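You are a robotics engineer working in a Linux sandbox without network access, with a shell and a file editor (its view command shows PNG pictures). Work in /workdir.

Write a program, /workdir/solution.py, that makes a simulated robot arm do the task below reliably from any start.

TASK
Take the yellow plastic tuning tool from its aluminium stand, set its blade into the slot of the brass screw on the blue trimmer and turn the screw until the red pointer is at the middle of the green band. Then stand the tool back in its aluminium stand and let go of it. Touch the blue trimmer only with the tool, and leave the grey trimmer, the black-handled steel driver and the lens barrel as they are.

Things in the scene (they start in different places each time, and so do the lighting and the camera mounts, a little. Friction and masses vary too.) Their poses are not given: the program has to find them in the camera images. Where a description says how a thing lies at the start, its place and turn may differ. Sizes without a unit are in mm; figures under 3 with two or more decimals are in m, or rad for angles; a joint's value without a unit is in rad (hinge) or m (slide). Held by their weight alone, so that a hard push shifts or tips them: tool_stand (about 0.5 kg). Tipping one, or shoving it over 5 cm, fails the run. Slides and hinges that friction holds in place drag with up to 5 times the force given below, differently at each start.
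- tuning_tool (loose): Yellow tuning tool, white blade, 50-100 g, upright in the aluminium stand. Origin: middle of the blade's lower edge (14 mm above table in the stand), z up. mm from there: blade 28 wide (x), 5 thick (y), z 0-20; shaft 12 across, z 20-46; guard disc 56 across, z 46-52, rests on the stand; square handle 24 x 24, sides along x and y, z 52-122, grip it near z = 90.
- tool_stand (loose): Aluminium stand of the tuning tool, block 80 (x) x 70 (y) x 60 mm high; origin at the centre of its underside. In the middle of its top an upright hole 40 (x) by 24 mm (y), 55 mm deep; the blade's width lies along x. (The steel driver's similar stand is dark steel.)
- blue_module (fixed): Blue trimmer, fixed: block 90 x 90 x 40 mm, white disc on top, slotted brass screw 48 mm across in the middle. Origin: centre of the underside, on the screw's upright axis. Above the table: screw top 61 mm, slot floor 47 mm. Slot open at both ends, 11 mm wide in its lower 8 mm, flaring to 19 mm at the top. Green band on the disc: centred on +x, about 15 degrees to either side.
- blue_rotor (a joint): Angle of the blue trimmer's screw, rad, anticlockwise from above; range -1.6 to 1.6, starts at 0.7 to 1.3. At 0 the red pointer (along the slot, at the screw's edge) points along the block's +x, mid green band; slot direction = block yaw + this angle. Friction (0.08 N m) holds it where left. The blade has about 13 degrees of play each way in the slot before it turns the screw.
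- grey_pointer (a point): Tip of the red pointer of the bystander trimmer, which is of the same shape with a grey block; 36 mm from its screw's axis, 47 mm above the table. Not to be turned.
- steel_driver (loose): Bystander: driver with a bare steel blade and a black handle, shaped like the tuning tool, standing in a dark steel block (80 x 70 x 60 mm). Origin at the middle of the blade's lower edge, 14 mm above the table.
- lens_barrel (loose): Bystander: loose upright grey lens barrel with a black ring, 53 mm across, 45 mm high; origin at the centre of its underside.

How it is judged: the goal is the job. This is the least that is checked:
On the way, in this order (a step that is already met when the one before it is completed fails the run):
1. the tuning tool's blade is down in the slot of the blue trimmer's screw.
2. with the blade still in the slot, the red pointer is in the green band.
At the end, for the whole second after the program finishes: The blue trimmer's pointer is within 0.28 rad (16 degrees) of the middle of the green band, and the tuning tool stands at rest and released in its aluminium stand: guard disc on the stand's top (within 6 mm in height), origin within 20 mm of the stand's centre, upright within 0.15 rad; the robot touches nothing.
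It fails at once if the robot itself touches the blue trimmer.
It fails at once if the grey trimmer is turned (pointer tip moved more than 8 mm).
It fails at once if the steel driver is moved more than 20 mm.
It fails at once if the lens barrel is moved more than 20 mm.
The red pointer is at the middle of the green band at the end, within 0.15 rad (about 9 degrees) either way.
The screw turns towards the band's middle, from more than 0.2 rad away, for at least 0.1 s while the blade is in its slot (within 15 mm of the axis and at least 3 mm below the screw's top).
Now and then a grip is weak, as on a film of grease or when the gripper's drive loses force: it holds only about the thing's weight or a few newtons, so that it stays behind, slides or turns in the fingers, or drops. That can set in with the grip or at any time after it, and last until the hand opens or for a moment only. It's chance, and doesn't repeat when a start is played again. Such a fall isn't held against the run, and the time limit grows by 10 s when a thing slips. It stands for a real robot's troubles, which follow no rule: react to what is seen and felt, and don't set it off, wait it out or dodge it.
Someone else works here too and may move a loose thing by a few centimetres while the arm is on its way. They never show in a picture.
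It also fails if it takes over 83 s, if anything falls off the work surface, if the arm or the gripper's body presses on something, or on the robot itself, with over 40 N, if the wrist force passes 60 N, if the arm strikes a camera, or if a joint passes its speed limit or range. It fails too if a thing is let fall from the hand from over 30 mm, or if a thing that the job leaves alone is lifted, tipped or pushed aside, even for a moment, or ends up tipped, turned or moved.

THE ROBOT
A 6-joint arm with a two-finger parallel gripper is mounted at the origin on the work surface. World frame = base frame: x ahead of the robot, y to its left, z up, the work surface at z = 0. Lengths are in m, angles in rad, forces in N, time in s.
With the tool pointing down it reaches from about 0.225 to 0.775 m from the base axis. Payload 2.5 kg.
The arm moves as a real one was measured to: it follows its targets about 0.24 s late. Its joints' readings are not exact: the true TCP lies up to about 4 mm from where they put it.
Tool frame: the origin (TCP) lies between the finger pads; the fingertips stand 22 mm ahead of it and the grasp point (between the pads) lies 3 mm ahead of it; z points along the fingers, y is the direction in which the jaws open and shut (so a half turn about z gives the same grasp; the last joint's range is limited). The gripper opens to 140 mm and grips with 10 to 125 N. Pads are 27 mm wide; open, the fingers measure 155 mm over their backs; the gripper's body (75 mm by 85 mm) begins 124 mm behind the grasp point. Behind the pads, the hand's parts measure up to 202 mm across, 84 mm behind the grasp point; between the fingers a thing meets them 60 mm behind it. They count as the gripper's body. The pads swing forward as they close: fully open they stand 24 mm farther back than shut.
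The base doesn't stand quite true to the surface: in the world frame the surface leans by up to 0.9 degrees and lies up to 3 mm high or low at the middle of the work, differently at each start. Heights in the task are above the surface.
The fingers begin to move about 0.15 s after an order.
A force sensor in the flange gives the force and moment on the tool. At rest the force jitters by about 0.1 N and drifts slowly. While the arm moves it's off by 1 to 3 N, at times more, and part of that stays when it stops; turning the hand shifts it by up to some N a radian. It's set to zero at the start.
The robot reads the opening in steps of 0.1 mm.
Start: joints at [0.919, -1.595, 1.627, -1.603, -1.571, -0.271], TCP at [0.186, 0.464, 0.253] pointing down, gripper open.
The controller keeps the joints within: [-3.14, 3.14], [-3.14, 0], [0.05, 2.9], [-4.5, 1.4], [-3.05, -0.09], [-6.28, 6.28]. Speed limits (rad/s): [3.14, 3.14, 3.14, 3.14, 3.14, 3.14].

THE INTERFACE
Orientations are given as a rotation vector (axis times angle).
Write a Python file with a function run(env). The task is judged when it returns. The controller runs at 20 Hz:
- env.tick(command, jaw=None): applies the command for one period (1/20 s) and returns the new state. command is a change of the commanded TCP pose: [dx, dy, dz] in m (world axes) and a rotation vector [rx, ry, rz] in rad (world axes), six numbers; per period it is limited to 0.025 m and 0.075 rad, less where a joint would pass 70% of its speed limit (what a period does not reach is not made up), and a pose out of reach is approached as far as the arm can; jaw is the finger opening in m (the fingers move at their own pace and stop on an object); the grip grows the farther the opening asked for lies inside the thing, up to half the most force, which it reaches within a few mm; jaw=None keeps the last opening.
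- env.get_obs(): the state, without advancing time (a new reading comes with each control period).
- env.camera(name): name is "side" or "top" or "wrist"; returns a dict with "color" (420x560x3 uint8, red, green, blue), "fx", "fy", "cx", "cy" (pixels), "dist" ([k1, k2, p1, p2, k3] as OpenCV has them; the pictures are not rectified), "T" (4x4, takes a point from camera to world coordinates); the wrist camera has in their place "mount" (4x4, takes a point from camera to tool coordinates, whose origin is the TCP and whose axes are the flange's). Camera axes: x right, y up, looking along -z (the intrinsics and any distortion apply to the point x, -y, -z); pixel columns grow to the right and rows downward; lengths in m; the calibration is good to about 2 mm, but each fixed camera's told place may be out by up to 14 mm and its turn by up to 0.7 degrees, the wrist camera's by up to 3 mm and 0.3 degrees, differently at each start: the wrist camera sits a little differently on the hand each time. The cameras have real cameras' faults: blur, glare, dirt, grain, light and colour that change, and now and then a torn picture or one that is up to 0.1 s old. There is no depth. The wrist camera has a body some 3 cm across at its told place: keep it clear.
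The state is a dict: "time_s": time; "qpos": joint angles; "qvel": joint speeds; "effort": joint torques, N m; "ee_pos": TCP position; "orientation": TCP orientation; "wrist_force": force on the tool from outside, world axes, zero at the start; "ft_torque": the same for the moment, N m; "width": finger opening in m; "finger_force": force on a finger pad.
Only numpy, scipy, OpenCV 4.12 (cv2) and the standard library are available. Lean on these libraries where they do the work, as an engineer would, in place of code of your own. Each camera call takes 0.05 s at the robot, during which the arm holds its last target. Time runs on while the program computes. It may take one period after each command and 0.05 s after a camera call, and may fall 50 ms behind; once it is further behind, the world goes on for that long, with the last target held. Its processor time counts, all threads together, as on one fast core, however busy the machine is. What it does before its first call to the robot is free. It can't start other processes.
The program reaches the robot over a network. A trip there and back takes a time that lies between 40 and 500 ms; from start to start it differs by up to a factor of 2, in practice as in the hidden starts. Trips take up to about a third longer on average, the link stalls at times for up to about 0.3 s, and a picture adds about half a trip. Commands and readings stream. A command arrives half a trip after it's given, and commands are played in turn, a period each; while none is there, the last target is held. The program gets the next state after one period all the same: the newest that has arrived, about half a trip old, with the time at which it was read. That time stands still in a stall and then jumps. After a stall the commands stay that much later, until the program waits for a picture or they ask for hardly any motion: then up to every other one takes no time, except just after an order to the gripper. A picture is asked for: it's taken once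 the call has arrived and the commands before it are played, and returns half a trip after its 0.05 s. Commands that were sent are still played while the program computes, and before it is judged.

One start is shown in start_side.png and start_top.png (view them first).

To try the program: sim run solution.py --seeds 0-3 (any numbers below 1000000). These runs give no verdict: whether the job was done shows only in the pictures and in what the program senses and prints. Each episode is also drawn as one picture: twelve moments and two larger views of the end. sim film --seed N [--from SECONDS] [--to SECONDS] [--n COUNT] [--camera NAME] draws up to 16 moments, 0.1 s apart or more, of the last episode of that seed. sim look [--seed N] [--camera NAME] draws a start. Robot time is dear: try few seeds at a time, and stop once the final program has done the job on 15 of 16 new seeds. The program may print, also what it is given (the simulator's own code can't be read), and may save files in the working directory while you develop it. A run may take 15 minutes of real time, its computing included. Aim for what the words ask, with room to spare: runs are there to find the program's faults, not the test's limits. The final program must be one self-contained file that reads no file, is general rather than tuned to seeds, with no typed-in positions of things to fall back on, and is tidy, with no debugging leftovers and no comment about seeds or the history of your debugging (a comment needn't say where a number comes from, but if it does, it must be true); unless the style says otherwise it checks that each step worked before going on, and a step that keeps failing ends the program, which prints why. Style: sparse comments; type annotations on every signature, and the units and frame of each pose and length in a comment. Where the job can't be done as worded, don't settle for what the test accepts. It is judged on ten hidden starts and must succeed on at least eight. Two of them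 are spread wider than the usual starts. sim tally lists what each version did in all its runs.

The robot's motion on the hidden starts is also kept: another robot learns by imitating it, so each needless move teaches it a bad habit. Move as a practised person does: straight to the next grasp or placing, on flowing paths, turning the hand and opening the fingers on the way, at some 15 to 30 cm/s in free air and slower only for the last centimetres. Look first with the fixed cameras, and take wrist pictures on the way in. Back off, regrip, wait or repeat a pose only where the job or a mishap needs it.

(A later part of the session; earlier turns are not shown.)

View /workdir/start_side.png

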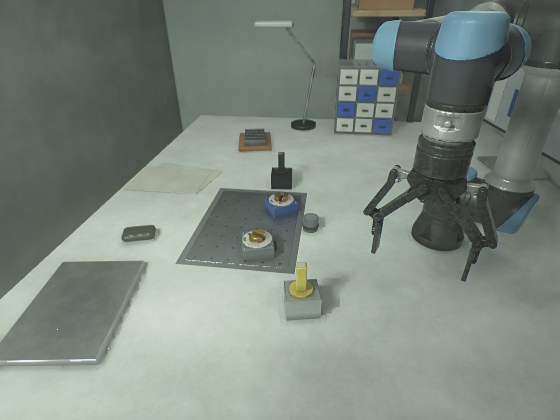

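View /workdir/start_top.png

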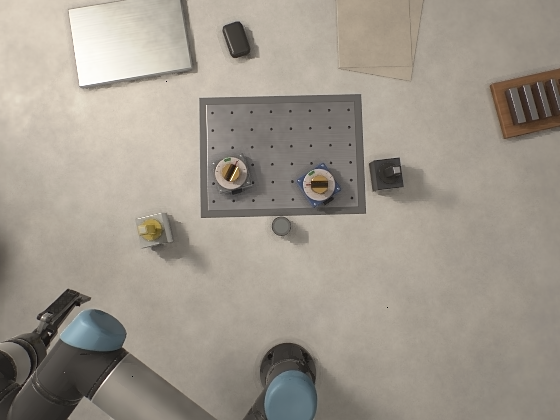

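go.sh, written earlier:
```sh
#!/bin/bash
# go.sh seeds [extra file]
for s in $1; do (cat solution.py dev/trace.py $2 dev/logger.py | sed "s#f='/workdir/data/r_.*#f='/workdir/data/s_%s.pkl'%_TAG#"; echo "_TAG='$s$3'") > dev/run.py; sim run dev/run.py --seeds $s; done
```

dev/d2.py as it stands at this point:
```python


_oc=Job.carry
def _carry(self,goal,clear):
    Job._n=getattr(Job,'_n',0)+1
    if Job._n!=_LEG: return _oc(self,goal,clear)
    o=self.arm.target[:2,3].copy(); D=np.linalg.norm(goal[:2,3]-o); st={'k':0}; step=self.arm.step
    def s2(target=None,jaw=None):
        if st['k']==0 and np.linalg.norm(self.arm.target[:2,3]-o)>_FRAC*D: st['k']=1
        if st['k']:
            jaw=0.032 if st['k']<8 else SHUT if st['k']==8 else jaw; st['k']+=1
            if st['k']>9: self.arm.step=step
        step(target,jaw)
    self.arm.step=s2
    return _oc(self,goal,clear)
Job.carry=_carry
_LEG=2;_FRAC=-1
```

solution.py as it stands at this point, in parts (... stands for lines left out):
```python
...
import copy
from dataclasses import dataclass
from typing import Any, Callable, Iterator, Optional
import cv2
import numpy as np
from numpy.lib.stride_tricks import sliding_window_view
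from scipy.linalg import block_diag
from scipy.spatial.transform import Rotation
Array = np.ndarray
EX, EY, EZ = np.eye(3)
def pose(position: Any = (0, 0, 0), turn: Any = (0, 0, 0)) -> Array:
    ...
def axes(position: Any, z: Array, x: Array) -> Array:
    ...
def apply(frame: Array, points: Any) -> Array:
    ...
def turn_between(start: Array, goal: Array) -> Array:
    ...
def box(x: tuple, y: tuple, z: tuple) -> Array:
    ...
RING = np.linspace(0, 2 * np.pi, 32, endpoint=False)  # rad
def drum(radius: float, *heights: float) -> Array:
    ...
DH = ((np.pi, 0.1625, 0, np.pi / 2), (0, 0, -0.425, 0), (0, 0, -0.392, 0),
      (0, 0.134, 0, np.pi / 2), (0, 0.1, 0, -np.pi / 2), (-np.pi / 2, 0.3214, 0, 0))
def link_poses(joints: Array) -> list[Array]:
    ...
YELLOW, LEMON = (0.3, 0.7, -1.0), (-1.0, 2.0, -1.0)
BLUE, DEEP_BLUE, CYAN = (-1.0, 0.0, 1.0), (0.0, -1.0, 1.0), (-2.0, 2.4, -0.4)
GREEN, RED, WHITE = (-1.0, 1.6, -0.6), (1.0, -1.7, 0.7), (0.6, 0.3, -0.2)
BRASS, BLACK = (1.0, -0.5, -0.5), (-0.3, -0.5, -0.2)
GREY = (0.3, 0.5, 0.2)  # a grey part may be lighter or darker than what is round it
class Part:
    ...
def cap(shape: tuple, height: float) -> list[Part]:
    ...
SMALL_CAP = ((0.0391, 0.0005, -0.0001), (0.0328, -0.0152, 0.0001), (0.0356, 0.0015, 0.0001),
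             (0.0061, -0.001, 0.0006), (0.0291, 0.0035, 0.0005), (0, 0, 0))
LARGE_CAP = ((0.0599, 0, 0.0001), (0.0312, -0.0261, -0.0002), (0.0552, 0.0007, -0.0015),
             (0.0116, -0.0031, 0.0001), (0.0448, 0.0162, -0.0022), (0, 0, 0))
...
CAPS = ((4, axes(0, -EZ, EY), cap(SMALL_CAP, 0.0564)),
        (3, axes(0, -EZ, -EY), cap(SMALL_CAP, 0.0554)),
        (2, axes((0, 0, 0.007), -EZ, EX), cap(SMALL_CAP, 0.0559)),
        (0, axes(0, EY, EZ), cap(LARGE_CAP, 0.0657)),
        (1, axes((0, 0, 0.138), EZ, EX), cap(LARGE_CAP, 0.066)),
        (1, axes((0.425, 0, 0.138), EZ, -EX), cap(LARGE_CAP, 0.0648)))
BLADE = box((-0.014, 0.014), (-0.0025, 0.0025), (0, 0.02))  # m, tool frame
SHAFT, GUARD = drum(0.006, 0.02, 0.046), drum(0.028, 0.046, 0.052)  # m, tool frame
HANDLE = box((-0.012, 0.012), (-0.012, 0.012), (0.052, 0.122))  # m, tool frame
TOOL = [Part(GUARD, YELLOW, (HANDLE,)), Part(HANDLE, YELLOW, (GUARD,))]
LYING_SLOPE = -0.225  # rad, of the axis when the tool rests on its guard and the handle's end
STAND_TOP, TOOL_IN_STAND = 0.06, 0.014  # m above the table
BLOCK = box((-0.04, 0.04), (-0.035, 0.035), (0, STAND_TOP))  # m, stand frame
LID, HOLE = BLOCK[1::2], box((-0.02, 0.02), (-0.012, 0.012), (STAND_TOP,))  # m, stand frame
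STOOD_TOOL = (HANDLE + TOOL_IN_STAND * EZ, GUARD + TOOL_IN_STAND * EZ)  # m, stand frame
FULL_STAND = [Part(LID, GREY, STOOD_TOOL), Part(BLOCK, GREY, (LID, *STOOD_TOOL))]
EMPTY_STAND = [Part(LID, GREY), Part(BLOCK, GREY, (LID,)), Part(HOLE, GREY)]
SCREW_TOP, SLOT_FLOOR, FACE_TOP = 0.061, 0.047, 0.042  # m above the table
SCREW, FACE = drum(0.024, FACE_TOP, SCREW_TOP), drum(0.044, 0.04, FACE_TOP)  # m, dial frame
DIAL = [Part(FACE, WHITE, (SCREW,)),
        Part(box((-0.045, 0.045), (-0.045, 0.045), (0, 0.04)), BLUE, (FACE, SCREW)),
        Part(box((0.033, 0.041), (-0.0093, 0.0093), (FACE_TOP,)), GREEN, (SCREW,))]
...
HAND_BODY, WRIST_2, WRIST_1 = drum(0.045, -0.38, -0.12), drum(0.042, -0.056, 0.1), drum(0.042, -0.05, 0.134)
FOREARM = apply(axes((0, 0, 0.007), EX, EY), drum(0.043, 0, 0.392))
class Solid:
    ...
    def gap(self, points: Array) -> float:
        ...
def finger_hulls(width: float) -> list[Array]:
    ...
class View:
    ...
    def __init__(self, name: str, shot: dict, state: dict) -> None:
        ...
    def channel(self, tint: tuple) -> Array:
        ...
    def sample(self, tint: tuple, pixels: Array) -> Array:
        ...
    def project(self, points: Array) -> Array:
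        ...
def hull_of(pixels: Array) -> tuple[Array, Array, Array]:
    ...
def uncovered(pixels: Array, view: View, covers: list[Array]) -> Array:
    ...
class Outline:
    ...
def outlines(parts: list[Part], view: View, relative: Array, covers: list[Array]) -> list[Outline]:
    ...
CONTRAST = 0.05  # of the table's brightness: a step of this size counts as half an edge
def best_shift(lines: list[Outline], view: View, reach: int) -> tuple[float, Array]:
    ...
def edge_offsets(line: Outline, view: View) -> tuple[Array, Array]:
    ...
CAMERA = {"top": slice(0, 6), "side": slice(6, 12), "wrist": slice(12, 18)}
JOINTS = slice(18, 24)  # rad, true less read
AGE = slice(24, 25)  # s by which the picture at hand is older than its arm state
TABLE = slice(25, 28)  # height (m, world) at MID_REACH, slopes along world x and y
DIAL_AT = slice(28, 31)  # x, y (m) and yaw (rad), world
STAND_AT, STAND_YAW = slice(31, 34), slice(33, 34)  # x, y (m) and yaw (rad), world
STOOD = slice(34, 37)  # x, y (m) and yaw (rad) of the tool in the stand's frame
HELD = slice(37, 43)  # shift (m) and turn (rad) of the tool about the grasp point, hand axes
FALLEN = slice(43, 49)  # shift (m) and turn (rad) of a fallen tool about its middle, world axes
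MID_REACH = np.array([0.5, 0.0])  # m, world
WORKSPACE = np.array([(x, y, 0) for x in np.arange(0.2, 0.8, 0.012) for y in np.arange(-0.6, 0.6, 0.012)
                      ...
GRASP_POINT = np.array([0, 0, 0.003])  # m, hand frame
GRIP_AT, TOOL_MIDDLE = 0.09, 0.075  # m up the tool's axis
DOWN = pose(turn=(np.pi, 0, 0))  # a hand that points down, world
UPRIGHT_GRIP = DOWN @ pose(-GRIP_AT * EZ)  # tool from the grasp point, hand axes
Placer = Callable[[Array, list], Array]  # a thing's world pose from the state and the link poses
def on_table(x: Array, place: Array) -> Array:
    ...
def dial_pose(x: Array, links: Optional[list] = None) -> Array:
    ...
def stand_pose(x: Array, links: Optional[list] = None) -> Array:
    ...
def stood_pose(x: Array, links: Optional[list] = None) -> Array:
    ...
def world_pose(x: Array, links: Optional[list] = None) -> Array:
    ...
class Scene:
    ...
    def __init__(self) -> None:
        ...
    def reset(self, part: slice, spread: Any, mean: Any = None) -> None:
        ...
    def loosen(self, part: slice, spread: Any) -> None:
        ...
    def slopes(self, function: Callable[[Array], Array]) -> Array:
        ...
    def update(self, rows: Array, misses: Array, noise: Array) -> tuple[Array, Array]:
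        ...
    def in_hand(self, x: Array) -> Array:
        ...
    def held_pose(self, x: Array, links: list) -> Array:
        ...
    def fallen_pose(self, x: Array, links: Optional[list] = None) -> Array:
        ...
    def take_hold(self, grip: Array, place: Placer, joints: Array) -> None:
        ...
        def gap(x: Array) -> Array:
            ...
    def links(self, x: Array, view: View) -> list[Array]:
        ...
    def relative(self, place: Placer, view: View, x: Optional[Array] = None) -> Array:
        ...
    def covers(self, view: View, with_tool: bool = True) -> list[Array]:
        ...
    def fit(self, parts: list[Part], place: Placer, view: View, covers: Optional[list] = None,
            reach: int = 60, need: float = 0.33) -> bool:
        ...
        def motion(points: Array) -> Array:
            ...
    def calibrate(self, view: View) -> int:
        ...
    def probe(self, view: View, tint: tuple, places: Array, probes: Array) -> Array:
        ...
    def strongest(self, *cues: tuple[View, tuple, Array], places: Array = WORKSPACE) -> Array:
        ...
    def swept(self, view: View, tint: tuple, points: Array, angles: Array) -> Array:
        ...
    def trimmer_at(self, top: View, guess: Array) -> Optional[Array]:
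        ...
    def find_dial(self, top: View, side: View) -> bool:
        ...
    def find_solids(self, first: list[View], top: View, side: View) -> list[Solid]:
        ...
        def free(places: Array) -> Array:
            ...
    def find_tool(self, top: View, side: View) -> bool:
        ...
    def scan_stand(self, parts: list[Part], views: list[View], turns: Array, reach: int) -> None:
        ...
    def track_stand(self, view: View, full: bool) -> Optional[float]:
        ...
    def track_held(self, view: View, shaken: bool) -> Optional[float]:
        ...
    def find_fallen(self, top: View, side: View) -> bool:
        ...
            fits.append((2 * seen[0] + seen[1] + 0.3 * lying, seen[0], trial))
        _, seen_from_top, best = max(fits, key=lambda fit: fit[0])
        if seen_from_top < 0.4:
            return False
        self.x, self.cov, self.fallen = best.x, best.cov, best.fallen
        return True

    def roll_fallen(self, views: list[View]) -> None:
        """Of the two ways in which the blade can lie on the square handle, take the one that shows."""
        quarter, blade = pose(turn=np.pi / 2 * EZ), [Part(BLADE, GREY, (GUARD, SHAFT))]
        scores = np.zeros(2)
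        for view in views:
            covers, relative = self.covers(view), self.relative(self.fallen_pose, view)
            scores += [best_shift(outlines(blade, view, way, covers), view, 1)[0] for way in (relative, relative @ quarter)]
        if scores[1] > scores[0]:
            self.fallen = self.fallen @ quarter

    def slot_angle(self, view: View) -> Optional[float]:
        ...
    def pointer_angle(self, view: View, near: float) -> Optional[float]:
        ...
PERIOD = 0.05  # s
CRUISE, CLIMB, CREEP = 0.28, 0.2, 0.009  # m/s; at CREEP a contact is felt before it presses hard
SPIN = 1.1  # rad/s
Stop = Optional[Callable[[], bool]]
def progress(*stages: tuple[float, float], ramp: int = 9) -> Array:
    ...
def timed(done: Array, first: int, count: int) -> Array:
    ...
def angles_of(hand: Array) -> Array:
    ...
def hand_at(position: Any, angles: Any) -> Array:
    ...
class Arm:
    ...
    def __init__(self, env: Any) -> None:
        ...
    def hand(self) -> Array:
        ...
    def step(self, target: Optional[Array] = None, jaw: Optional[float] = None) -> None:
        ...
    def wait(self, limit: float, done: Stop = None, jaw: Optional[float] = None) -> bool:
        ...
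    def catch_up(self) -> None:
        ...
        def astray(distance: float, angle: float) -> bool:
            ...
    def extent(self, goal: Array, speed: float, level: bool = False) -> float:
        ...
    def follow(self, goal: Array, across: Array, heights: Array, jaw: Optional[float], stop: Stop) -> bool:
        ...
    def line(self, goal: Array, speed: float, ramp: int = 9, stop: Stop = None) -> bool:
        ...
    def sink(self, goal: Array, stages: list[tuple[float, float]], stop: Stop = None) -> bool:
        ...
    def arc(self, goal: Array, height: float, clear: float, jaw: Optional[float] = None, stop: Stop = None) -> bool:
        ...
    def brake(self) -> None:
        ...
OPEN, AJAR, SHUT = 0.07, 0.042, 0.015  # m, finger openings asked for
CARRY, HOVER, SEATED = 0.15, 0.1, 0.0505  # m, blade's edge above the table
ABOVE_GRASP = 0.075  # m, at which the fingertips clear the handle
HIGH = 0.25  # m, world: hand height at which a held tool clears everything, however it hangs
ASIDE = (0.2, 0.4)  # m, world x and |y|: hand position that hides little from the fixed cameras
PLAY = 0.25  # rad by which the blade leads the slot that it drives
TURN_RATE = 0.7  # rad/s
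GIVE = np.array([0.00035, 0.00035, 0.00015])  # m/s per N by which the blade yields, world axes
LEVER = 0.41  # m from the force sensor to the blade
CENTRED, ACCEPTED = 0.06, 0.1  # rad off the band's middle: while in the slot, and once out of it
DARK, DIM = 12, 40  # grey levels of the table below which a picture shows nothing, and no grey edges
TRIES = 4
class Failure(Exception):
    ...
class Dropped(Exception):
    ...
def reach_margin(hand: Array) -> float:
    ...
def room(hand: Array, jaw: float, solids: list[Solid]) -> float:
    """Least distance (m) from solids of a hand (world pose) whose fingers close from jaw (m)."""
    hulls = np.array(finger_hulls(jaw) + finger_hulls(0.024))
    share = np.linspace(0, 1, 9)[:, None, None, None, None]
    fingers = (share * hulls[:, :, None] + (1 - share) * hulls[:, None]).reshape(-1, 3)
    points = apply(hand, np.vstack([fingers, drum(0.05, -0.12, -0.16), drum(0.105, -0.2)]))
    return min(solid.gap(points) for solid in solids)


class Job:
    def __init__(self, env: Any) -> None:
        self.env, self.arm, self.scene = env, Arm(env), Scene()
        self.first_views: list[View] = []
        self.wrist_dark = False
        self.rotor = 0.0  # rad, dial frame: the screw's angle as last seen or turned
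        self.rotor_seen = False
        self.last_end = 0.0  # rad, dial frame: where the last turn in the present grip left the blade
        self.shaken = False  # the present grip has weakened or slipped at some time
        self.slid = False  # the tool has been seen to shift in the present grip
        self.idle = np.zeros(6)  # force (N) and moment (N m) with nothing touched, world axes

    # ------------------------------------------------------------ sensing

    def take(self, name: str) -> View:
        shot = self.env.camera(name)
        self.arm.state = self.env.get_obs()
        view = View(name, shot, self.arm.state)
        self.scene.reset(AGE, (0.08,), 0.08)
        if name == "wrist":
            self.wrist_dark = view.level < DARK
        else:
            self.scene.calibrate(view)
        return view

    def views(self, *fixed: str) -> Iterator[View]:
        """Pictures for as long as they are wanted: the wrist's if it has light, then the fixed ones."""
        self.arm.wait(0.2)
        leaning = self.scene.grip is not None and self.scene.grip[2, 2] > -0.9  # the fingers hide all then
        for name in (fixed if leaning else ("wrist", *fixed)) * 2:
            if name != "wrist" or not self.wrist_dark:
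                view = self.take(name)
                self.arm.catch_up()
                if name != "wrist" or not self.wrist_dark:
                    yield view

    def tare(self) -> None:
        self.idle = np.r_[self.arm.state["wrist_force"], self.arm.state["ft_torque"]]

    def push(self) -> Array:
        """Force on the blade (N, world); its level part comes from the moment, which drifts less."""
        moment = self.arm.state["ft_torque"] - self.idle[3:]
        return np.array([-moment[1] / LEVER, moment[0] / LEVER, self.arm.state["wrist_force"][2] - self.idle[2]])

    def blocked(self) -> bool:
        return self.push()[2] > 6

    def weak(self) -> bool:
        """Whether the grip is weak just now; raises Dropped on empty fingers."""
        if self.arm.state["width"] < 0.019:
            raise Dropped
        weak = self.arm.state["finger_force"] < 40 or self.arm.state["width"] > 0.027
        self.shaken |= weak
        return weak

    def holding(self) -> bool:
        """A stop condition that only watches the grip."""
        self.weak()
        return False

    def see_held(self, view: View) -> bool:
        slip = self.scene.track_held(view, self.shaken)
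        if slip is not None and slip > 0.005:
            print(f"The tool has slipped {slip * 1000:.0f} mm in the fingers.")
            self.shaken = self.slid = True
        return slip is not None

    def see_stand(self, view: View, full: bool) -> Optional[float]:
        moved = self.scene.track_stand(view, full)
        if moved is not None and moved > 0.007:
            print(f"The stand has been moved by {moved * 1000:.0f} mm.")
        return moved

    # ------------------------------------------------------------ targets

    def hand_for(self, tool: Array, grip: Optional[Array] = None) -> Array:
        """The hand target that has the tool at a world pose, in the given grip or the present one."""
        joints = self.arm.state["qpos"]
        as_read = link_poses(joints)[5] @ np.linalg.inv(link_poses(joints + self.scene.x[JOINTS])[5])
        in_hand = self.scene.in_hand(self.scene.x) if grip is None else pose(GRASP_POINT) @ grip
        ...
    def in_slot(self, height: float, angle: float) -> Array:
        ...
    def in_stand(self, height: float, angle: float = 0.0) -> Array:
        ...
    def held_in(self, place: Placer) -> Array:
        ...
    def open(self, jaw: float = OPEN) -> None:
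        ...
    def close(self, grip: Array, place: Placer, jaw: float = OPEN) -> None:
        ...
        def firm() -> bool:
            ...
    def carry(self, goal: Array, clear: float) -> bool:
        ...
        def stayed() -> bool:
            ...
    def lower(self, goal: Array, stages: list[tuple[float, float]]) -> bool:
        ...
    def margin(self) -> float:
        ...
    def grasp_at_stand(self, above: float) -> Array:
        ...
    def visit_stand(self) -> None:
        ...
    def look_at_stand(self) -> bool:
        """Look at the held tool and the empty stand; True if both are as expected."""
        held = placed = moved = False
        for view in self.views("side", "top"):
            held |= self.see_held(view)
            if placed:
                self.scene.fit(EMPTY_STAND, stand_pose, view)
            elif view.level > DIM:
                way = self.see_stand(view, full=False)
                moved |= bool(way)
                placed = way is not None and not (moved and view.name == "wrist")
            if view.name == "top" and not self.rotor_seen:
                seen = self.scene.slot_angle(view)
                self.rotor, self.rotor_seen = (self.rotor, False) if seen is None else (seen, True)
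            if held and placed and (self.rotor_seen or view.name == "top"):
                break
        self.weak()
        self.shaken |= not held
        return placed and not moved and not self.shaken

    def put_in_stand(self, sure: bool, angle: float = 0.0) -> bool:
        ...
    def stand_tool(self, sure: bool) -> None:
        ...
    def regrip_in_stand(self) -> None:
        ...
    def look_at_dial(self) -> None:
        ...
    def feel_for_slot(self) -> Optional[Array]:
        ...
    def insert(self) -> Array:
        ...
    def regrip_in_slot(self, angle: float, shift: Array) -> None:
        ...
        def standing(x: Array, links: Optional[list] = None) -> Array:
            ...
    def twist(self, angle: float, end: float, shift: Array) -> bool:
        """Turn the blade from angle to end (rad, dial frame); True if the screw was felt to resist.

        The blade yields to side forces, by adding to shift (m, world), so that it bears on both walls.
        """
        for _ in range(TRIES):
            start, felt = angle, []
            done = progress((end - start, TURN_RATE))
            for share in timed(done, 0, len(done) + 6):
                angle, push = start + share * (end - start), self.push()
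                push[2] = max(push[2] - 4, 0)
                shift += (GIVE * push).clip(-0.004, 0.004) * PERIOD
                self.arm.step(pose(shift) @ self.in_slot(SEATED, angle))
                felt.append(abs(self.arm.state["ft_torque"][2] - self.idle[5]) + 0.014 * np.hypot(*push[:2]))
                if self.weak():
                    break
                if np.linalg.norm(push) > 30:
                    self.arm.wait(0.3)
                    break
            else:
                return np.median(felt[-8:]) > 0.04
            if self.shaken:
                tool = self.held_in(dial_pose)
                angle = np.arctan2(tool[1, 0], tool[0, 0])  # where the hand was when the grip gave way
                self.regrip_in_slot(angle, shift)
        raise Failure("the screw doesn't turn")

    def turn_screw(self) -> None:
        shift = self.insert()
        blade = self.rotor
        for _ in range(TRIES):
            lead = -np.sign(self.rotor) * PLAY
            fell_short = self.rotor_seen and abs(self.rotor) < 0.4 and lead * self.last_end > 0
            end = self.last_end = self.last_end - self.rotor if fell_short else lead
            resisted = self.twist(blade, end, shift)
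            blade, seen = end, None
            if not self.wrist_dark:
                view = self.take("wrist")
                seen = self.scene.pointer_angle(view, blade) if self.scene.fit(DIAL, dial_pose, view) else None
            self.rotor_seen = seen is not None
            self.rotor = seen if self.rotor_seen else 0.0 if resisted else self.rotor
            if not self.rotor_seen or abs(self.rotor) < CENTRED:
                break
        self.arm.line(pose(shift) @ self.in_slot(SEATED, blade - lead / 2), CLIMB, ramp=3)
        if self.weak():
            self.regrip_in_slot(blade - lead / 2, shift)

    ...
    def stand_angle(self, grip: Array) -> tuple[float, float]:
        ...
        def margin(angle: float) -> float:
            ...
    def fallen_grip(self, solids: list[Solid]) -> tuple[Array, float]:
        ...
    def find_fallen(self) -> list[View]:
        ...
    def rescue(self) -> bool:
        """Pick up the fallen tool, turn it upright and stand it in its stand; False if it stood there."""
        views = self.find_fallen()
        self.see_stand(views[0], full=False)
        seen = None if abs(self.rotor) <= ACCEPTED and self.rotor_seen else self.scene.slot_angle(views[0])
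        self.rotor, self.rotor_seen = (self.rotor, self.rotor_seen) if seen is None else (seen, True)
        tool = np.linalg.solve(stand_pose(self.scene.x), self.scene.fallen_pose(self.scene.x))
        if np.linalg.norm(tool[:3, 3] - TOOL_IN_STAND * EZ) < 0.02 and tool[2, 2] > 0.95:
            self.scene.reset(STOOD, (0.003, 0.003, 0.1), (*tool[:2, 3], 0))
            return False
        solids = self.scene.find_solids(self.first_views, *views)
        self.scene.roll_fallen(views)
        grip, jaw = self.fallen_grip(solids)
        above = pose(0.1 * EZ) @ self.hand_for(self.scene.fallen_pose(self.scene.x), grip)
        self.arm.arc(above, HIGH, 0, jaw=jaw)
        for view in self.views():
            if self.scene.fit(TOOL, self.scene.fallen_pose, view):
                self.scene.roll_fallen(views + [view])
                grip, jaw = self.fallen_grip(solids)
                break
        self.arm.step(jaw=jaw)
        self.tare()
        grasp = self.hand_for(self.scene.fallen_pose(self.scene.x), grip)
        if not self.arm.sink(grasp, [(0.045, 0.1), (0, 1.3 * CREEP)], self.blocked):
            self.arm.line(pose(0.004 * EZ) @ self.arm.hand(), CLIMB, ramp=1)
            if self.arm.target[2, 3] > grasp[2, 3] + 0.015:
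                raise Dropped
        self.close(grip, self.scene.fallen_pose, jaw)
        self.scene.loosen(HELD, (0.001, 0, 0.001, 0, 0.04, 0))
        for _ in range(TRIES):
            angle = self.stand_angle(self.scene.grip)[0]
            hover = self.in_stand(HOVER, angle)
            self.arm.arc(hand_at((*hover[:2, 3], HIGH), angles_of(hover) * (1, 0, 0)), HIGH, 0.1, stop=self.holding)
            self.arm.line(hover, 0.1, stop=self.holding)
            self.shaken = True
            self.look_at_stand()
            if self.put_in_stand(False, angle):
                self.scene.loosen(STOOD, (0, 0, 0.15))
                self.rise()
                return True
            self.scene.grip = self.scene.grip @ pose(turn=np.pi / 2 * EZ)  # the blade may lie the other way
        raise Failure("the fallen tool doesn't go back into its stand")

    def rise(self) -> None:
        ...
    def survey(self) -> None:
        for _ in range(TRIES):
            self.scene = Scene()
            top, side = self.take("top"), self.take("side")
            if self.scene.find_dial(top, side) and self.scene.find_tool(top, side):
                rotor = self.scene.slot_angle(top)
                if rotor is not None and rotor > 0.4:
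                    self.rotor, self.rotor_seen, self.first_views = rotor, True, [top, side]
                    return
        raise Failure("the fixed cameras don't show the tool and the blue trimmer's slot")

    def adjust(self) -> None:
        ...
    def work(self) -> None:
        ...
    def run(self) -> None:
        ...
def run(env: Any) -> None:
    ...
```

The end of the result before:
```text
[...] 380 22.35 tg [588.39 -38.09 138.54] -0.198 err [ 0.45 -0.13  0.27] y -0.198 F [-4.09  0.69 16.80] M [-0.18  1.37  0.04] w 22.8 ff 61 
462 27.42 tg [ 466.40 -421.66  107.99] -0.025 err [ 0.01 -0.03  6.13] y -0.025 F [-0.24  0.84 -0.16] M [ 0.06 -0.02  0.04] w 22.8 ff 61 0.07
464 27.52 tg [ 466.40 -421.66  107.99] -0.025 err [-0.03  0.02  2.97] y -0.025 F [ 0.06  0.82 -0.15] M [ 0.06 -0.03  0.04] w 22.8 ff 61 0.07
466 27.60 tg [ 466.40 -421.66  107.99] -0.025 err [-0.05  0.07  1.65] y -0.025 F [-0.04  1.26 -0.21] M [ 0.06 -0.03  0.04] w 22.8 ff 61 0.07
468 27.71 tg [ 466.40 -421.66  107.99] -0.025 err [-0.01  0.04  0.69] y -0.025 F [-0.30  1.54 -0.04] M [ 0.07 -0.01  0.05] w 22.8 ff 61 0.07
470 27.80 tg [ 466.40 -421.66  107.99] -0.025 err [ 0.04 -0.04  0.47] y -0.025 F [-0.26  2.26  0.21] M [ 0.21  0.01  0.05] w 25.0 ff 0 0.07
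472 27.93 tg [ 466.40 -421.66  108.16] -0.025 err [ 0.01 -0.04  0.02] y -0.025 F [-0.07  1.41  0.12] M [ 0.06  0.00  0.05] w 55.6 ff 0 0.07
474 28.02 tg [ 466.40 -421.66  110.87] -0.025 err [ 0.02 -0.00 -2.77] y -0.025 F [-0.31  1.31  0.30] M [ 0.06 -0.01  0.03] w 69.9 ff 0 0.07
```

```bash
cd /workdir; (sed "s/st\['k'\]<8/st['k']<14/; s/st\['k'\]==8/st['k']==14/; s/st\['k'\]>9/st['k']>15/" dev/drop.py; echo "_LEG=2;_FRAC=-1") > dev/d2.py; dev/go.sh "31" dev/d2.py d
```

```text
seed 31: ran (26.13 s, 0.77 s of it while the program computed)
  peaks (forces smoothed over 0.04 s; joint_speed as a share of its limit): {'wrist_N': 18.4, 'joint_speed': 0.25}
  printed:
      [survey] t=0.5 i=0 rotor=1.140  [532.4, -266.4, -1.9] [494.2, -10.6, -0.6]
         stand side lvl 228 0.0 q 0.61 [531.0, -266.7, 163.8]
      [visit_stand] t=5.4 i=75 rotor=1.140  [531.4, -266.9, -1.4] [493.3, -11.4, -0.2]
      [close] t=7.0 i=105 rotor=1.140 
         held side 0.0 [-0.2, 0.0, 0.1, -0.2, -0.3, 0.0]
      [look_at_dial] t=9.7 i=151 rotor=1.140  [531.3, -266.7, -1.3] [493.2, -11.4, -0.2]
      [feel_for_slot] t=11.8 i=192 rotor=1.140 [0.0, 0.0, 0.0]
      [twist] t=14.5 i=246 rotor=1.140 True [-1.4, 0.3, 0.0] [-1.3  0.6  0.5]
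      [turn_screw] t=14.8 i=251 rotor=0.000 
    The grip has weakened; setting the tool down to grip again.
         held side 43.0 [-0.7, 0.0, 42.9, -0.2, 13.3, 0.3]
    The tool has slipped 43 mm in the fingers.
      [look_at_dial] t=15.8 i=265 rotor=0.000  [531.4, -267.1, -1.3] [493.3, -11.8, -0.3]
      [feel_for_slot] t=16.5 i=278 rotor=0.000 [0.0, 0.0, 0.0]
    Gripping the tool again in the slot.
      [close] t=18.4 i=315 rotor=0.000 
         held side 0.0 [0.7, -0.0, 1.2, -0.0, 2.7, -0.1]
         stand side lvl 205 0.0 q 0.60 [531.3, -266.9, 167.3]
         held top None [0.6, -0.0, 1.1, -0.0, 2.7, -0.1]
      [look_at_stand] t=21.1 i=356 rotor=0.040 True [531.2, -266.4, -0.8] [493.2, -11.5, 0.1]
      [put_in_stand] t=23.0 i=393 rotor=0.040 True
         stand side lvl 232 0.0 q 0.60 [531.2, -266.3, 168.4]
      [visit_stand] t=24.7 i=420 rotor=0.040  [531.2, -266.3, -0.7] [493.2, -11.5, 0.2]
    Done: pointer seen +0.04 rad off the band's middle, tool back in its stand.
    /workdir/data/s_31d.pkl
seed 31 drawn, picture: /workdir/pics/film_18_31.png
1 run
```

```bash
cd /workdir; python3 - <<'E'
s=open('solution.py').read()
def rep(a,b):
    global s
    assert s.count(a)>=1,a
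    s=s.replace(a,b)
rep('''    def roll_fallen(self, views: list[View]) -> None:
        """Of the two ways in which the blade can lie on the square handle, take the one that shows."""
''','''    def roll_fallen(self, views: list[View], rotor: float) -> None:
        """Settle how the fallen tool's blade lies: along the slot at rotor (rad) if in it, else as it shows."""
        tool, slot = self.fallen_pose(self.x), dial_pose(self.x) @ pose(SLOT_FLOOR * EZ, rotor * EZ)
        if np.linalg.norm((tool - slot)[:3, 3]) < 0.02 and tool[2, 2] > 0.7:
            along = slot[:3, 0] @ tool[:3, :2]
            self.fallen = self.fallen @ pose(turn=np.arctan2(along[1], along[0]) * EZ)
            return
''')
rep("roll_fallen(views)","roll_fallen(views, self.rotor)")
rep("roll_fallen(views + [view])","roll_fallen(views + [view], self.rotor)")
rep('''        seen = None if abs(self.rotor) <= ACCEPTED and self.rotor_seen else self.scene.slot_angle(views[0])
        self.rotor, self.rotor_seen = (self.rotor, self.rotor_seen) if seen is None else (seen, True)
        tool =''','''        self.rotor_seen = False
        if np.linalg.norm((self.scene.fallen - dial_pose(self.scene.x))[:2, 3]) > 0.09:
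            self.read_slot(views[0])
        tool =''')
rep('''                seen = self.scene.slot_angle(view)
                self.rotor, self.rotor_seen = (self.rotor, False) if seen is None else (seen, True)
''','''                self.read_slot(view)
''')
rep('''    # ------------------------------------------------------------ targets
''','''    def read_slot(self, top: View) -> None:
        seen = self.scene.slot_angle(top)
        if seen is not None:
            self.rotor, self.rotor_seen = seen, True

    # ------------------------------------------------------------ targets
''')
rep('''                rotor = self.scene.slot_angle(top)
                if rotor is not None and rotor > 0.4:
                    self.rotor, self.rotor_seen, self.first_views = rotor, True, [top, side]
                    return
''','''                self.read_slot(top)
                if self.rotor > 0.4:
                    self.first_views = [top, side]
                    return
''')
rep('''                self.arm.step(pose(shift) @ self.in_slot(SEATED, angle))
''','''                self.arm.step(pose(shift) @ self.in_slot(SEATED, angle))
                self.rotor = float(np.clip(self.rotor, angle - PLAY, angle + PLAY))
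''')
rep('''            resisted = self.twist(blade, end, shift)
''','''            before, self.rotor_seen = self.rotor, False
            resisted = self.twist(blade, end, shift)
''')
rep("0.0 if resisted else self.rotor","0.0 if resisted else before")
open('solution.py','w').write(s)
E
cat > dev/d3.py <<'E'


_oc=Job.carry
def _carry(self,goal,clear):
    Job._n=getattr(Job,'_n',0)+1
    if Job._n!=2: return _oc(self,goal,clear)
    self.arm.wait(.4);self.arm.wait(.4,jaw=.04);self.arm.line(pose(.075*EZ)@self.arm.target,.2);self.arm.wait(.3);self.arm.wait(.8,jaw=SHUT)
    raise Dropped
Job.carry=_carry
E
dev/go.sh 33 dev/d3.py d
```

```text
seed 33: ran (64.63 s, 1.62 s of it while the program computed)
  peaks (forces smoothed over 0.04 s; joint_speed as a share of its limit): {'wrist_N': 5.86, 'joint_speed': 0.54}
  printed:
      [survey] t=0.6 i=0 rotor=1.200  [554.0, 326.2, -3.6] [653.1, -108.9, -2.6]
         stand wrist lvl 89 0.0 q 0.56 [553.9, 325.8, -305.4]
      [visit_stand] t=3.5 i=45 rotor=1.200  [553.9, 325.8, -5.9] [653.5, -110.3, -4.8]
      [close] t=5.2 i=77 rotor=1.200 
         held wrist 0.0 [-0.7, 0.1, 0.4, -0.3, -14.5, -0.6]
      [look_at_dial] t=8.2 i=131 rotor=1.191  [552.6, 327.7, -5.2] [650.9, -106.5, -4.0]
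      [feel_for_slot] t=10.3 i=172 rotor=1.191 [0.0, 0.0, 0.0]
      [twist] t=13.1 i=228 rotor=0.000 True [-1.5, 1.0, 0.0] [-0.7  1.3 -0.7]
      [turn_screw] t=13.8 i=233 rotor=0.018 
    The tool isn't in the fingers or where it was expected.
      [find_fallen] t=20.5 i=351 rotor=0.018  [673.9, -121.5, 30.6] axis [-0.36  0.27  0.89] x [-0.34  0.85 -0.39]
         stand top lvl 161 0.0 q 0.79 [553.3, 327.2, -306.7]
      grip [[1.0, 0.0, 0.0, -0.0], [0.0, -1.0, 0.0, 0.0], [0.0, 0.0, -1.0, 0.087]] 0.05
      grip [[1.0, -0.0, 0.0, -0.0], [-0.0, -1.0, 0.0, 0.0], [0.0, -0.0, -1.0, 0.087]] 0.05
    The grip isn't firm; gripping again.
    The grip isn't firm; gripping again.
    The tool isn't in the fingers or where it was expected.
      [find_fallen] t=39.0 i=686 rotor=0.018  [634.7, -28.3, 36.7] axis [-0.95  0.23 -0.21] x [ 0.2  -0.07 -0.98]
         stand top lvl 161 0.0 q 0.79 [553.5, 326.9, -306.2]
      grip [[-0.0, -0.51, 0.86, -0.068], [-1.0, 0.0, 0.0, 0.0], [-0.0, -0.86, -0.51, 0.051]] 0.036
      grip [[-0.0, -0.518, 0.855, -0.067], [-1.0, 0.0, -0.0, 0.0], [-0.0, -0.855, -0.518, 0.054]] 0.036
      [close] t=49.6 i=880 rotor=0.000 
         held side 2.6 [-2.9, -0.1, -0.7, 0.0, 0.1, -2.1]
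         stand side lvl 137 0.0 q 0.61 [553.5, 327.1, -305.8]
      [look_at_stand] t=54.3 i=966 rotor=0.000 False [553.5, 327.1, -3.0] [650.9, -106.2, -1.1]
      [put_in_stand] t=58.6 i=1050 rotor=0.000 True
         stand wrist lvl 89 0.0 q 0.50 [553.4, 327.1, -306.6]
      [visit_stand] t=63.2 i=1134 rotor=0.000  [553.4, 327.1, -3.1] [650.9, -106.3, -1.1]
    Done: pointer seen +0.00 rad off the band's middle, tool back in its stand.
    /workdir/data/s_33d.pkl
seed 33 drawn, picture: /workdir/pics/film_19_33.png
1 run
```

```bash
cd /workdir && wc -l solution.py && sed -n 1,420p solution.py
```

```bash
cd /workdir && sed -n 420,820p solution.py
```

```bash
cd /workdir && sed -n 820,1300p solution.py
```

```text
1336 solution.py
"""Turn the blue trimmer's screw to the green band with the yellow tuning tool.

One Kalman filter matches the outlines of the things, and of the arm's blue joint caps, in the
pictures. The caps calibrate the fixed cameras, so the job goes on if the wrist picture is dark.

Lengths are in m, angles in rad, forces in N. A pose is a 4x4 matrix that takes points of its
thing to the world frame unless a comment names another. "Hand" is the TCP frame, "tool" the
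tuning tool and "dial" the blue trimmer.
"""
import copy
from dataclasses import dataclass
from typing import Any, Callable, Iterator, Optional

import cv2
import numpy as np
from numpy.lib.stride_tricks import sliding_window_view
from scipy.linalg import block_diag
from scipy.spatial.transform import Rotation

Array = np.ndarray
EX, EY, EZ = np.eye(3)


# ---------------------------------------------------------------- geometry

def pose(position: Any = (0, 0, 0), turn: Any = (0, 0, 0)) -> Array:
    """Pose from a position (m) and a rotation vector (rad), both in the parent frame."""
    out = np.eye(4)
    out[:3, :3] = cv2.Rodrigues(np.asarray(turn, float))[0]
    out[:3, 3] = position
    return out


def axes(position: Any, z: Array, x: Array) -> Array:
    """Pose from a position (m) and two of its axes, all in the parent frame."""
    out = pose(position)
    out[:3, :3] = np.column_stack([x, np.cross(z, x), z])
    return out


def apply(frame: Array, points: Any) -> Array:
    return np.asarray(points) @ frame[:3, :3].T + frame[:3, 3]


def turn_between(start: Array, goal: Array) -> Array:
    """Rotation vector (rad, world) from one world pose to another."""
    return Rotation.from_matrix(goal[:3, :3] @ start[:3, :3].T).as_rotvec()


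def box(x: tuple, y: tuple, z: tuple) -> Array:
    return np.array([(a, b, c) for a in x for b in y for c in z], float)


RING = np.linspace(0, 2 * np.pi, 32, endpoint=False)  # rad


def drum(radius: float, *heights: float) -> Array:
    return np.array([(radius * np.cos(a), radius * np.sin(a), z) for z in heights for a in RING])


# Denavit-Hartenberg rows: angle offset (rad), d (m), a (m), twist (rad).
DH = ((np.pi, 0.1625, 0, np.pi / 2), (0, 0, -0.425, 0), (0, 0, -0.392, 0),
      (0, 0.134, 0, np.pi / 2), (0, 0.1, 0, -np.pi / 2), (-np.pi / 2, 0.3214, 0, 0))


def link_poses(joints: Array) -> list[Array]:
    """World poses of the six links; the last is the hand."""
    frames, frame = [], np.eye(4)
    for q, (offset, d, a, twist) in zip(joints, DH):
        c, s, ct, st = np.cos(q + offset), np.sin(q + offset), np.cos(twist), np.sin(twist)
        frame = frame @ np.array([[c, -s * ct, s * st, a * c], [s, c * ct, -c * st, a * s],
                                  [0, st, ct, d], [0, 0, 0, 1]])
        frames.append(frame)
    return frames


# ---------------------------------------------------------------- shapes

# Tints: weights on white-balanced red, green and blue that rise on entering a part of that colour.
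YELLOW, LEMON = (0.3, 0.7, -1.0), (-1.0, 2.0, -1.0)
BLUE, DEEP_BLUE, CYAN = (-1.0, 0.0, 1.0), (0.0, -1.0, 1.0), (-2.0, 2.4, -0.4)
GREEN, RED, WHITE = (-1.0, 1.6, -0.6), (1.0, -1.7, 0.7), (0.6, 0.3, -0.2)
BRASS, BLACK = (1.0, -0.5, -0.5), (-0.3, -0.5, -0.2)
GREY = (0.3, 0.5, 0.2)  # a grey part may be lighter or darker than what is round it


@dataclass
class Part:
    """A convex piece of a thing, matched in pictures by its outline."""
    points: Array  # m, frame of the thing
    tint: tuple
    hidden_by: tuple = ()  # corner sets (m, frame of the thing) that lie in front of it
    rim: int = 0  # so many of the first points form a rim that shows on its near side only


def cap(shape: tuple, height: float) -> list[Part]:
    """A joint's blue cap, its top at height (m); z along the joint, x towards the next link."""
    waves = np.cos(np.outer(RING, (0, 1, 2)))
    radii, depths = waves @ np.array(shape[0::2]).T, waves @ np.array(shape[1::2]).T
    rings = [np.column_stack([r * np.cos(RING), r * np.sin(RING), height - depth])
             for r, depth in zip(radii.T, depths.T)]
    return [Part(np.vstack(rings), CYAN, rim=len(RING))]


# Cosine series (m) of the radius and the depth of a cap's rim, shoulder and top; fitted to pictures.
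SMALL_CAP = ((0.0391, 0.0005, -0.0001), (0.0328, -0.0152, 0.0001), (0.0356, 0.0015, 0.0001),
             (0.0061, -0.001, 0.0006), (0.0291, 0.0035, 0.0005), (0, 0, 0))
LARGE_CAP = ((0.0599, 0, 0.0001), (0.0312, -0.0261, -0.0002), (0.0552, 0.0007, -0.0015),
             (0.0116, -0.0031, 0.0001), (0.0448, 0.0162, -0.0022), (0, 0, 0))
# Link, pose in the link's frame and shape of each cap.
CAPS = ((4, axes(0, -EZ, EY), cap(SMALL_CAP, 0.0564)),
        (3, axes(0, -EZ, -EY), cap(SMALL_CAP, 0.0554)),
        (2, axes((0, 0, 0.007), -EZ, EX), cap(SMALL_CAP, 0.0559)),
        (0, axes(0, EY, EZ), cap(LARGE_CAP, 0.0657)),
        (1, axes((0, 0, 0.138), EZ, EX), cap(LARGE_CAP, 0.066)),
        (1, axes((0.425, 0, 0.138), EZ, -EX), cap(LARGE_CAP, 0.0648)))

BLADE = box((-0.014, 0.014), (-0.0025, 0.0025), (0, 0.02))  # m, tool frame
SHAFT, GUARD = drum(0.006, 0.02, 0.046), drum(0.028, 0.046, 0.052)  # m, tool frame
HANDLE = box((-0.012, 0.012), (-0.012, 0.012), (0.052, 0.122))  # m, tool frame
TOOL = [Part(GUARD, YELLOW, (HANDLE,)), Part(HANDLE, YELLOW, (GUARD,))]
LYING_SLOPE = -0.225  # rad, of the axis when the tool rests on its guard and the handle's end

STAND_TOP, TOOL_IN_STAND = 0.06, 0.014  # m above the table
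BLOCK = box((-0.04, 0.04), (-0.035, 0.035), (0, STAND_TOP))  # m, stand frame
LID, HOLE = BLOCK[1::2], box((-0.02, 0.02), (-0.012, 0.012), (STAND_TOP,))  # m, stand frame
STOOD_TOOL = (HANDLE + TOOL_IN_STAND * EZ, GUARD + TOOL_IN_STAND * EZ)  # m, stand frame
FULL_STAND = [Part(LID, GREY, STOOD_TOOL), Part(BLOCK, GREY, (LID, *STOOD_TOOL))]
EMPTY_STAND = [Part(LID, GREY), Part(BLOCK, GREY, (LID,)), Part(HOLE, GREY)]

SCREW_TOP, SLOT_FLOOR, FACE_TOP = 0.061, 0.047, 0.042  # m above the table
SCREW, FACE = drum(0.024, FACE_TOP, SCREW_TOP), drum(0.044, 0.04, FACE_TOP)  # m, dial frame
DIAL = [Part(FACE, WHITE, (SCREW,)),
        Part(box((-0.045, 0.045), (-0.045, 0.045), (0, 0.04)), BLUE, (FACE, SCREW)),
        Part(box((0.033, 0.041), (-0.0093, 0.0093), (FACE_TOP,)), GREEN, (SCREW,))]

# Corner sets (m) round pieces of the arm, each in its link's frame.
HAND_BODY, WRIST_2, WRIST_1 = drum(0.045, -0.38, -0.12), drum(0.042, -0.056, 0.1), drum(0.042, -0.05, 0.134)
FOREARM = apply(axes((0, 0, 0.007), EX, EY), drum(0.043, 0, 0.392))


@dataclass
class Solid:
    """An upright rounded block that the hand must keep off."""
    base: Array  # world pose of the middle of its underside
    half: tuple  # m, half sizes along x and y within the rounding
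    radius: float  # m
    height: float  # m

    def gap(self, points: Array) -> float:
        """Least distance (m) to points (m, world)."""
        local = apply(np.linalg.inv(self.base), points)
        level = np.linalg.norm(np.maximum(np.abs(local[:, :2]) - self.half, 0), axis=1) - self.radius
        return float(np.hypot(np.maximum(level, 0), np.maximum(local[:, 2] - self.height, 0)).min())


def finger_hulls(width: float) -> list[Array]:
    """Corner sets (m, hand frame) that enclose the fingers opened to width (m)."""
    swing, half = 0.024 * (width / 0.14) ** 2, width / 2
    hulls = []
    for side in (-1, 1):
        pad = box((-0.014, 0.014), (side * half, side * (half + 0.009)), (-0.045 - swing, 0.022 - swing))
        knuckle = box((-0.018, 0.018), (side * half, side * (half + 0.032)), (-0.04 - swing,))
        elbow = box((-0.02, 0.02), (side * 0.005, side * (0.065 + half / 2)), (-0.125,))
        hulls += [pad, np.vstack([knuckle, elbow])]
    return hulls


# ---------------------------------------------------------------- pictures

class View:
    """A picture with its camera's told calibration and the arm's state when it was taken."""

    def __init__(self, name: str, shot: dict, state: dict) -> None:
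        self.name, self.state = name, state
        self.focal, self.centre = np.array([shot["fx"], shot["fy"]]), np.array([shot["cx"], shot["cy"]])
        self.dist = np.asarray(shot["dist"], float)
        # Camera pose with OpenCV's axes: in the hand frame for the wrist, else in the world.
        self.told = np.asarray(shot["mount" if name == "wrist" else "T"]) @ np.diag([1.0, -1, -1, 1])
        horizon = len(shot["color"]) // 3 if name == "side" else 0
        table = shot["color"][horizon::6, ::6].reshape(-1, 3).astype(np.float32)
        light = table.sum(1)
        low, high = np.percentile(light, (55, 90))
        white = table[(light >= low) & (light <= high)].mean(0)
        self.level = float(white.min())
        self.image = shot["color"].astype(np.float32) / np.maximum(white, 8)
        self.size = np.array(self.image.shape[1::-1])
        self.channels: dict[tuple, Array] = {}

    def channel(self, tint: tuple) -> Array:
        if tint not in self.channels:
            self.channels[tint] = cv2.GaussianBlur(cv2.transform(self.image, np.float32([tint])), (0, 0), 0.7)
        return self.channels[tint]

    def sample(self, tint: tuple, pixels: Array) -> Array:
        grid = pixels.reshape(len(pixels), -1, 2).astype(np.float32)
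        values = cv2.remap(self.channel(tint), grid, None, cv2.INTER_LINEAR, borderMode=cv2.BORDER_REPLICATE)
        return values.reshape(pixels.shape[:-1])

    def project(self, points: Array) -> Array:
        """Pixels of points (m, camera frame)."""
        depth = np.maximum(points[..., 2], 0.02)
        x, y = (points[..., 0] / depth).clip(-1.1, 1.1), (points[..., 1] / depth).clip(-1.1, 1.1)
        k1, k2, p1, p2, k3 = self.dist
        r2 = x * x + y * y
        scale = 1 + r2 * (k1 + r2 * (k2 + r2 * k3))
        bent = (x * scale + 2 * p1 * x * y + p2 * (r2 + 2 * x * x),
                y * scale + 2 * p2 * x * y + p1 * (r2 + 2 * y * y))
        return np.stack(bent, -1) * self.focal + self.centre


def hull_of(pixels: Array) -> tuple[Array, Array, Array]:
    """Indices of the hull's corners, and the outward normals and lengths (pixels) of its sides."""
    order = cv2.convexHull(pixels.astype(np.float32), returnPoints=False)[:, 0]
    sides = pixels[np.roll(order, -1)] - pixels[order]
    lengths = np.maximum(np.hypot(*sides.T), 1e-9)
    return order, sides[:, ::-1] * (1, -1) / lengths[:, None], lengths


def uncovered(pixels: Array, view: View, covers: list[Array]) -> Array:
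    """Which pixels lie in the picture and clear of the hulls of covers (pixels)."""
    clear = ((pixels > 3) & (pixels < view.size - 4)).all(1)
    for corners in covers:
        if (corners.min(0) < pixels.max(0) + 1).all() and (corners.max(0) > pixels.min(0) - 1).all():
            order, normals, _ = hull_of(corners)
            clear &= (pixels @ normals.T - (corners[order] * normals).sum(1)).max(1) > 1
    return clear


@dataclass
class Outline:
    """Visible points of a part's outline."""
    tint: tuple
    points: Array  # m, frame of the thing
    pixels: Array
    normals: Array  # outward, in the picture


def outlines(parts: list[Part], view: View, relative: Array, covers: list[Array]) -> list[Outline]:
    """What shows of parts at the pose relative (camera frame) behind covers (pixels)."""
    found = []
    for part in parts:
        order, normals, lengths = hull_of(view.project(apply(relative, part.points)))
        ends = np.cumsum(lengths)
        along = np.linspace(0, ends[-1], int(np.clip(ends[-1] / 1.2, 8, 64)), endpoint=False) + 0.4
        side = np.minimum(np.searchsorted(ends, along), len(ends) - 1)
        left = ((ends[side] - along) / lengths[side])[:, None]
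        first, second = order[side], np.roll(order, -1)[side]
        points = part.points[first] * left + part.points[second] * (1 - left)
        seen = apply(relative, points)
        pixels = view.project(seen)
        keep = uncovered(pixels, view, covers + [view.project(apply(relative, p)) for p in part.hidden_by])
        if part.rim:
            facing = (points * (1, 1, 0) + 0.01 * EZ) @ relative[:3, :3].T
            keep &= (np.maximum(first, second) >= part.rim) | ((facing * seen).sum(1) < 0)
        if keep.any():
            found.append(Outline(part.tint, points[keep], pixels[keep], normals[side][keep]))
    return found


CONTRAST = 0.05  # of the table's brightness: a step of this size counts as half an edge


def best_shift(lines: list[Outline], view: View, reach: int) -> tuple[float, Array]:
    """Score and shift (pixels) of the outlines' best match within reach (pixels); near is preferred."""
    span = 2 * reach + 1
    total = np.zeros((span, span), np.float32)
    for line in lines:
        corner = np.floor(line.pixels.min(0)).astype(int) - reach - 1
        size = np.ceil(line.pixels.max(0)).astype(int) + reach + 3 - corner
        patch = cv2.getRectSubPix(view.channel(line.tint), size.tolist(), (corner + (size - 1) / 2).tolist())
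        u, v = (np.rint(line.pixels).astype(int) - corner - reach).T
        down, right = (sliding_window_view(2 * slope, (span, span))[v, u] for slope in np.gradient(patch))
        nx, ny = line.normals.T.astype(np.float32)[:, :, None, None]
        across = -(right * nx + down * ny)
        step = np.maximum((np.abs(across) if line.tint == GREY else across) - np.abs(right * ny - down * nx), 0)
        total += (step / (step + CONTRAST)).sum(0)
    near = np.exp(-(np.arange(-reach, reach + 1) / 6) ** 2)
    _, peak, _, place = cv2.minMaxLoc(total * (1 + 0.15 * np.outer(near, near)))
    return peak / max(sum(len(line.pixels) for line in lines), 1), np.array(place, float) - reach


def edge_offsets(line: Outline, view: View) -> tuple[Array, Array]:
    """How far outward (pixels) the edge lies from each point of an outline, and how clear it is."""
    steps = np.arange(-3, 3.1, 0.25)
    normals = line.normals[:, None, None]
    beside = np.array([-0.8, 0, 0.8])[:, None] * normals[..., ::-1] * (1, -1)
    profile = view.sample(line.tint, line.pixels[:, None, None] + steps[:, None, None] * normals + beside).mean(2)
    fall, steps = profile[:, :-6] - profile[:, 6:], steps[3:-3]
    fall = np.abs(fall) if line.tint == GREY else fall
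    peak = (fall * (1 - (steps / 5) ** 2)).argmax(1)
    inner = peak.clip(2, len(steps) - 3)
    before, top, after = (fall[np.arange(len(peak)), inner + k] for k in (-2, 0, 2))
    nudge = (0.25 * (after - before) / np.maximum(2 * top - before - after, 1e-6)).clip(-0.5, 0.5)
    clear = np.where((peak == inner) & (top > 0), top ** 2 / (top ** 2 + CONTRAST ** 2), 0)
    return steps[inner] + nudge, clear


# ---------------------------------------------------------------- estimation

# Slices of the estimated state. Cameras: error of place (m) and turn (rad) in the camera's frame.
CAMERA = {"top": slice(0, 6), "side": slice(6, 12), "wrist": slice(12, 18)}
JOINTS = slice(18, 24)  # rad, true less read
AGE = slice(24, 25)  # s by which the picture at hand is older than its arm state
TABLE = slice(25, 28)  # height (m, world) at MID_REACH, slopes along world x and y
DIAL_AT = slice(28, 31)  # x, y (m) and yaw (rad), world
STAND_AT, STAND_YAW = slice(31, 34), slice(33, 34)  # x, y (m) and yaw (rad), world
STOOD = slice(34, 37)  # x, y (m) and yaw (rad) of the tool in the stand's frame
HELD = slice(37, 43)  # shift (m) and turn (rad) of the tool about the grasp point, hand axes
FALLEN = slice(43, 49)  # shift (m) and turn (rad) of a fallen tool about its middle, world axes

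MID_REACH = np.array([0.5, 0.0])  # m, world
WORKSPACE = np.array([(x, y, 0) for x in np.arange(0.2, 0.8, 0.012) for y in np.arange(-0.6, 0.6, 0.012)
                      if 0.25 < np.hypot(x, y) < 0.8])  # m, world
GRASP_POINT = np.array([0, 0, 0.003])  # m, hand frame
GRIP_AT, TOOL_MIDDLE = 0.09, 0.075  # m up the tool's axis
DOWN = pose(turn=(np.pi, 0, 0))  # a hand that points down, world
UPRIGHT_GRIP = DOWN @ pose(-GRIP_AT * EZ)  # tool from the grasp point, hand axes
Placer = Callable[[Array, list], Array]  # a thing's world pose from the state and the link poses


def on_table(x: Array, place: Array) -> Array:
    height, along_x, along_y = x[TABLE]
    z = height + (place[:2] - MID_REACH) @ (along_x, along_y)
    return pose((*place[:2], z), (along_y, -along_x, 0)) @ pose(turn=place[2] * EZ)


def dial_pose(x: Array, links: Optional[list] = None) -> Array:
    return on_table(x, x[DIAL_AT])


def stand_pose(x: Array, links: Optional[list] = None) -> Array:
    return on_table(x, x[STAND_AT])


def stood_pose(x: Array, links: Optional[list] = None) -> Array:
    return stand_pose(x) @ pose((*x[STOOD][:2], TOOL_IN_STAND), x[STOOD][2] * EZ)


def world_pose(x: Array, links: Optional[list] = None) -> Array:
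    return np.eye(4)


class Scene:
    """Kalman filter over the things' poses and the errors of the cameras and the joints."""

    def __init__(self) -> None:
        fixed, wrist = [0.008] * 3 + [0.007] * 3, [0.0018] * 3 + [0.003] * 3
        spread = fixed + fixed + wrist + [0.002] * 6 + [0.08] + [0.002, 0.008, 0.008] + [0.02] * 21
        self.x, self.cov = np.zeros(len(spread)), np.diag(np.square(spread))
        self.grip: Optional[Array] = None  # held tool from the grasp point, hand axes
        self.fallen = np.eye(4)  # pose of a fallen tool's middle, before the correction FALLEN
        self.quality = 0.0  # share of the last fitted outline that lay on clear edges

    def reset(self, part: slice, spread: Any, mean: Any = None) -> None:
        self.cov[part, :] = self.cov[:, part] = 0
        self.loosen(part, spread)
        if mean is not None:
            self.x[part] = mean

    def loosen(self, part: slice, spread: Any) -> None:
        self.cov[part, part] += np.diag(np.square(spread))

    def slopes(self, function: Callable[[Array], Array]) -> Array:
        base = function(self.x)
        return np.array([function(self.x + step) - base for step in 1e-5 * np.eye(len(self.x))]) / 1e-5

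    def update(self, rows: Array, misses: Array, noise: Array) -> tuple[Array, Array]:
        gain = np.linalg.solve(rows @ self.cov @ rows.T + noise, rows @ self.cov).T
        cov = self.cov - gain @ rows @ self.cov
        return self.x + gain @ misses, (cov + cov.T) / 2

    def in_hand(self, x: Array) -> Array:
        """Pose of the held tool in the hand frame."""
        return pose(GRASP_POINT + x[HELD][:3], x[HELD][3:]) @ self.grip

    def held_pose(self, x: Array, links: list) -> Array:
        return links[5] @ self.in_hand(x)

    def fallen_pose(self, x: Array, links: Optional[list] = None) -> Array:
        middle = pose(turn=x[FALLEN][3:]) @ self.fallen
        middle[:3, 3] = self.fallen[:3, 3] + x[FALLEN][:3]
        return middle @ pose(-TOOL_MIDDLE * EZ)

    def take_hold(self, grip: Array, place: Placer, joints: Array) -> None:
        """The fingers centre the tool between them and leave it where it was along the pads."""
        def gap(x: Array) -> Array:
            hand = link_poses(joints + x[JOINTS])[5]
            middle = apply(np.linalg.solve(hand, place(x, [])), np.linalg.inv(grip)[:3, 3])
            return (middle - GRASP_POINT - x[HELD][:3])[::2]

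        self.grip = grip
        self.reset(HELD, (0.02, 0.0003, 0.02, 0.003, 0.012, 0.01), 0)
        self.x, self.cov = self.update(self.slopes(gap).T, -gap(self.x), np.diag([0.001, 0.0005]) ** 2)

    def links(self, x: Array, view: View) -> list[Array]:
        return link_poses(view.state["qpos"] + x[JOINTS] - view.state["qvel"] * x[AGE])

    def relative(self, place: Placer, view: View, x: Optional[Array] = None) -> Array:
        """Pose of a thing in the camera's frame."""
        x = self.x if x is None else x
        links, error = self.links(x, view), x[CAMERA[view.name]]
        told = links[5] @ view.told if view.name == "wrist" else view.told
        return np.linalg.solve(told @ pose(error[:3], error[3:]), place(x, links))

    def covers(self, view: View, with_tool: bool = True) -> list[Array]:
        """Corners (pixels) of the pieces of the arm, and of the tool that it holds."""
        links = self.links(self.x, view)
        hulls = [apply(links[5], points) for points in finger_hulls(view.state["width"])]
        if view.name != "wrist":
            hulls += map(apply, (links[5], links[3], links[2], links[2]), (HAND_BODY, WRIST_2, WRIST_1, FOREARM))
        if with_tool and self.grip is not None:
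            hulls += [apply(self.held_pose(self.x, links), points) for points in (BLADE, SHAFT, GUARD, HANDLE)]
        world = self.relative(world_pose, view)
        return [view.project(apply(world, points)) for points in hulls]

    def fit(self, parts: list[Part], place: Placer, view: View, covers: Optional[list] = None,
            reach: int = 60, need: float = 0.33) -> bool:
        """Correct the state by a thing's outline, sought within reach (pixels), if it is found."""
        covers = self.covers(view) if covers is None else covers
```

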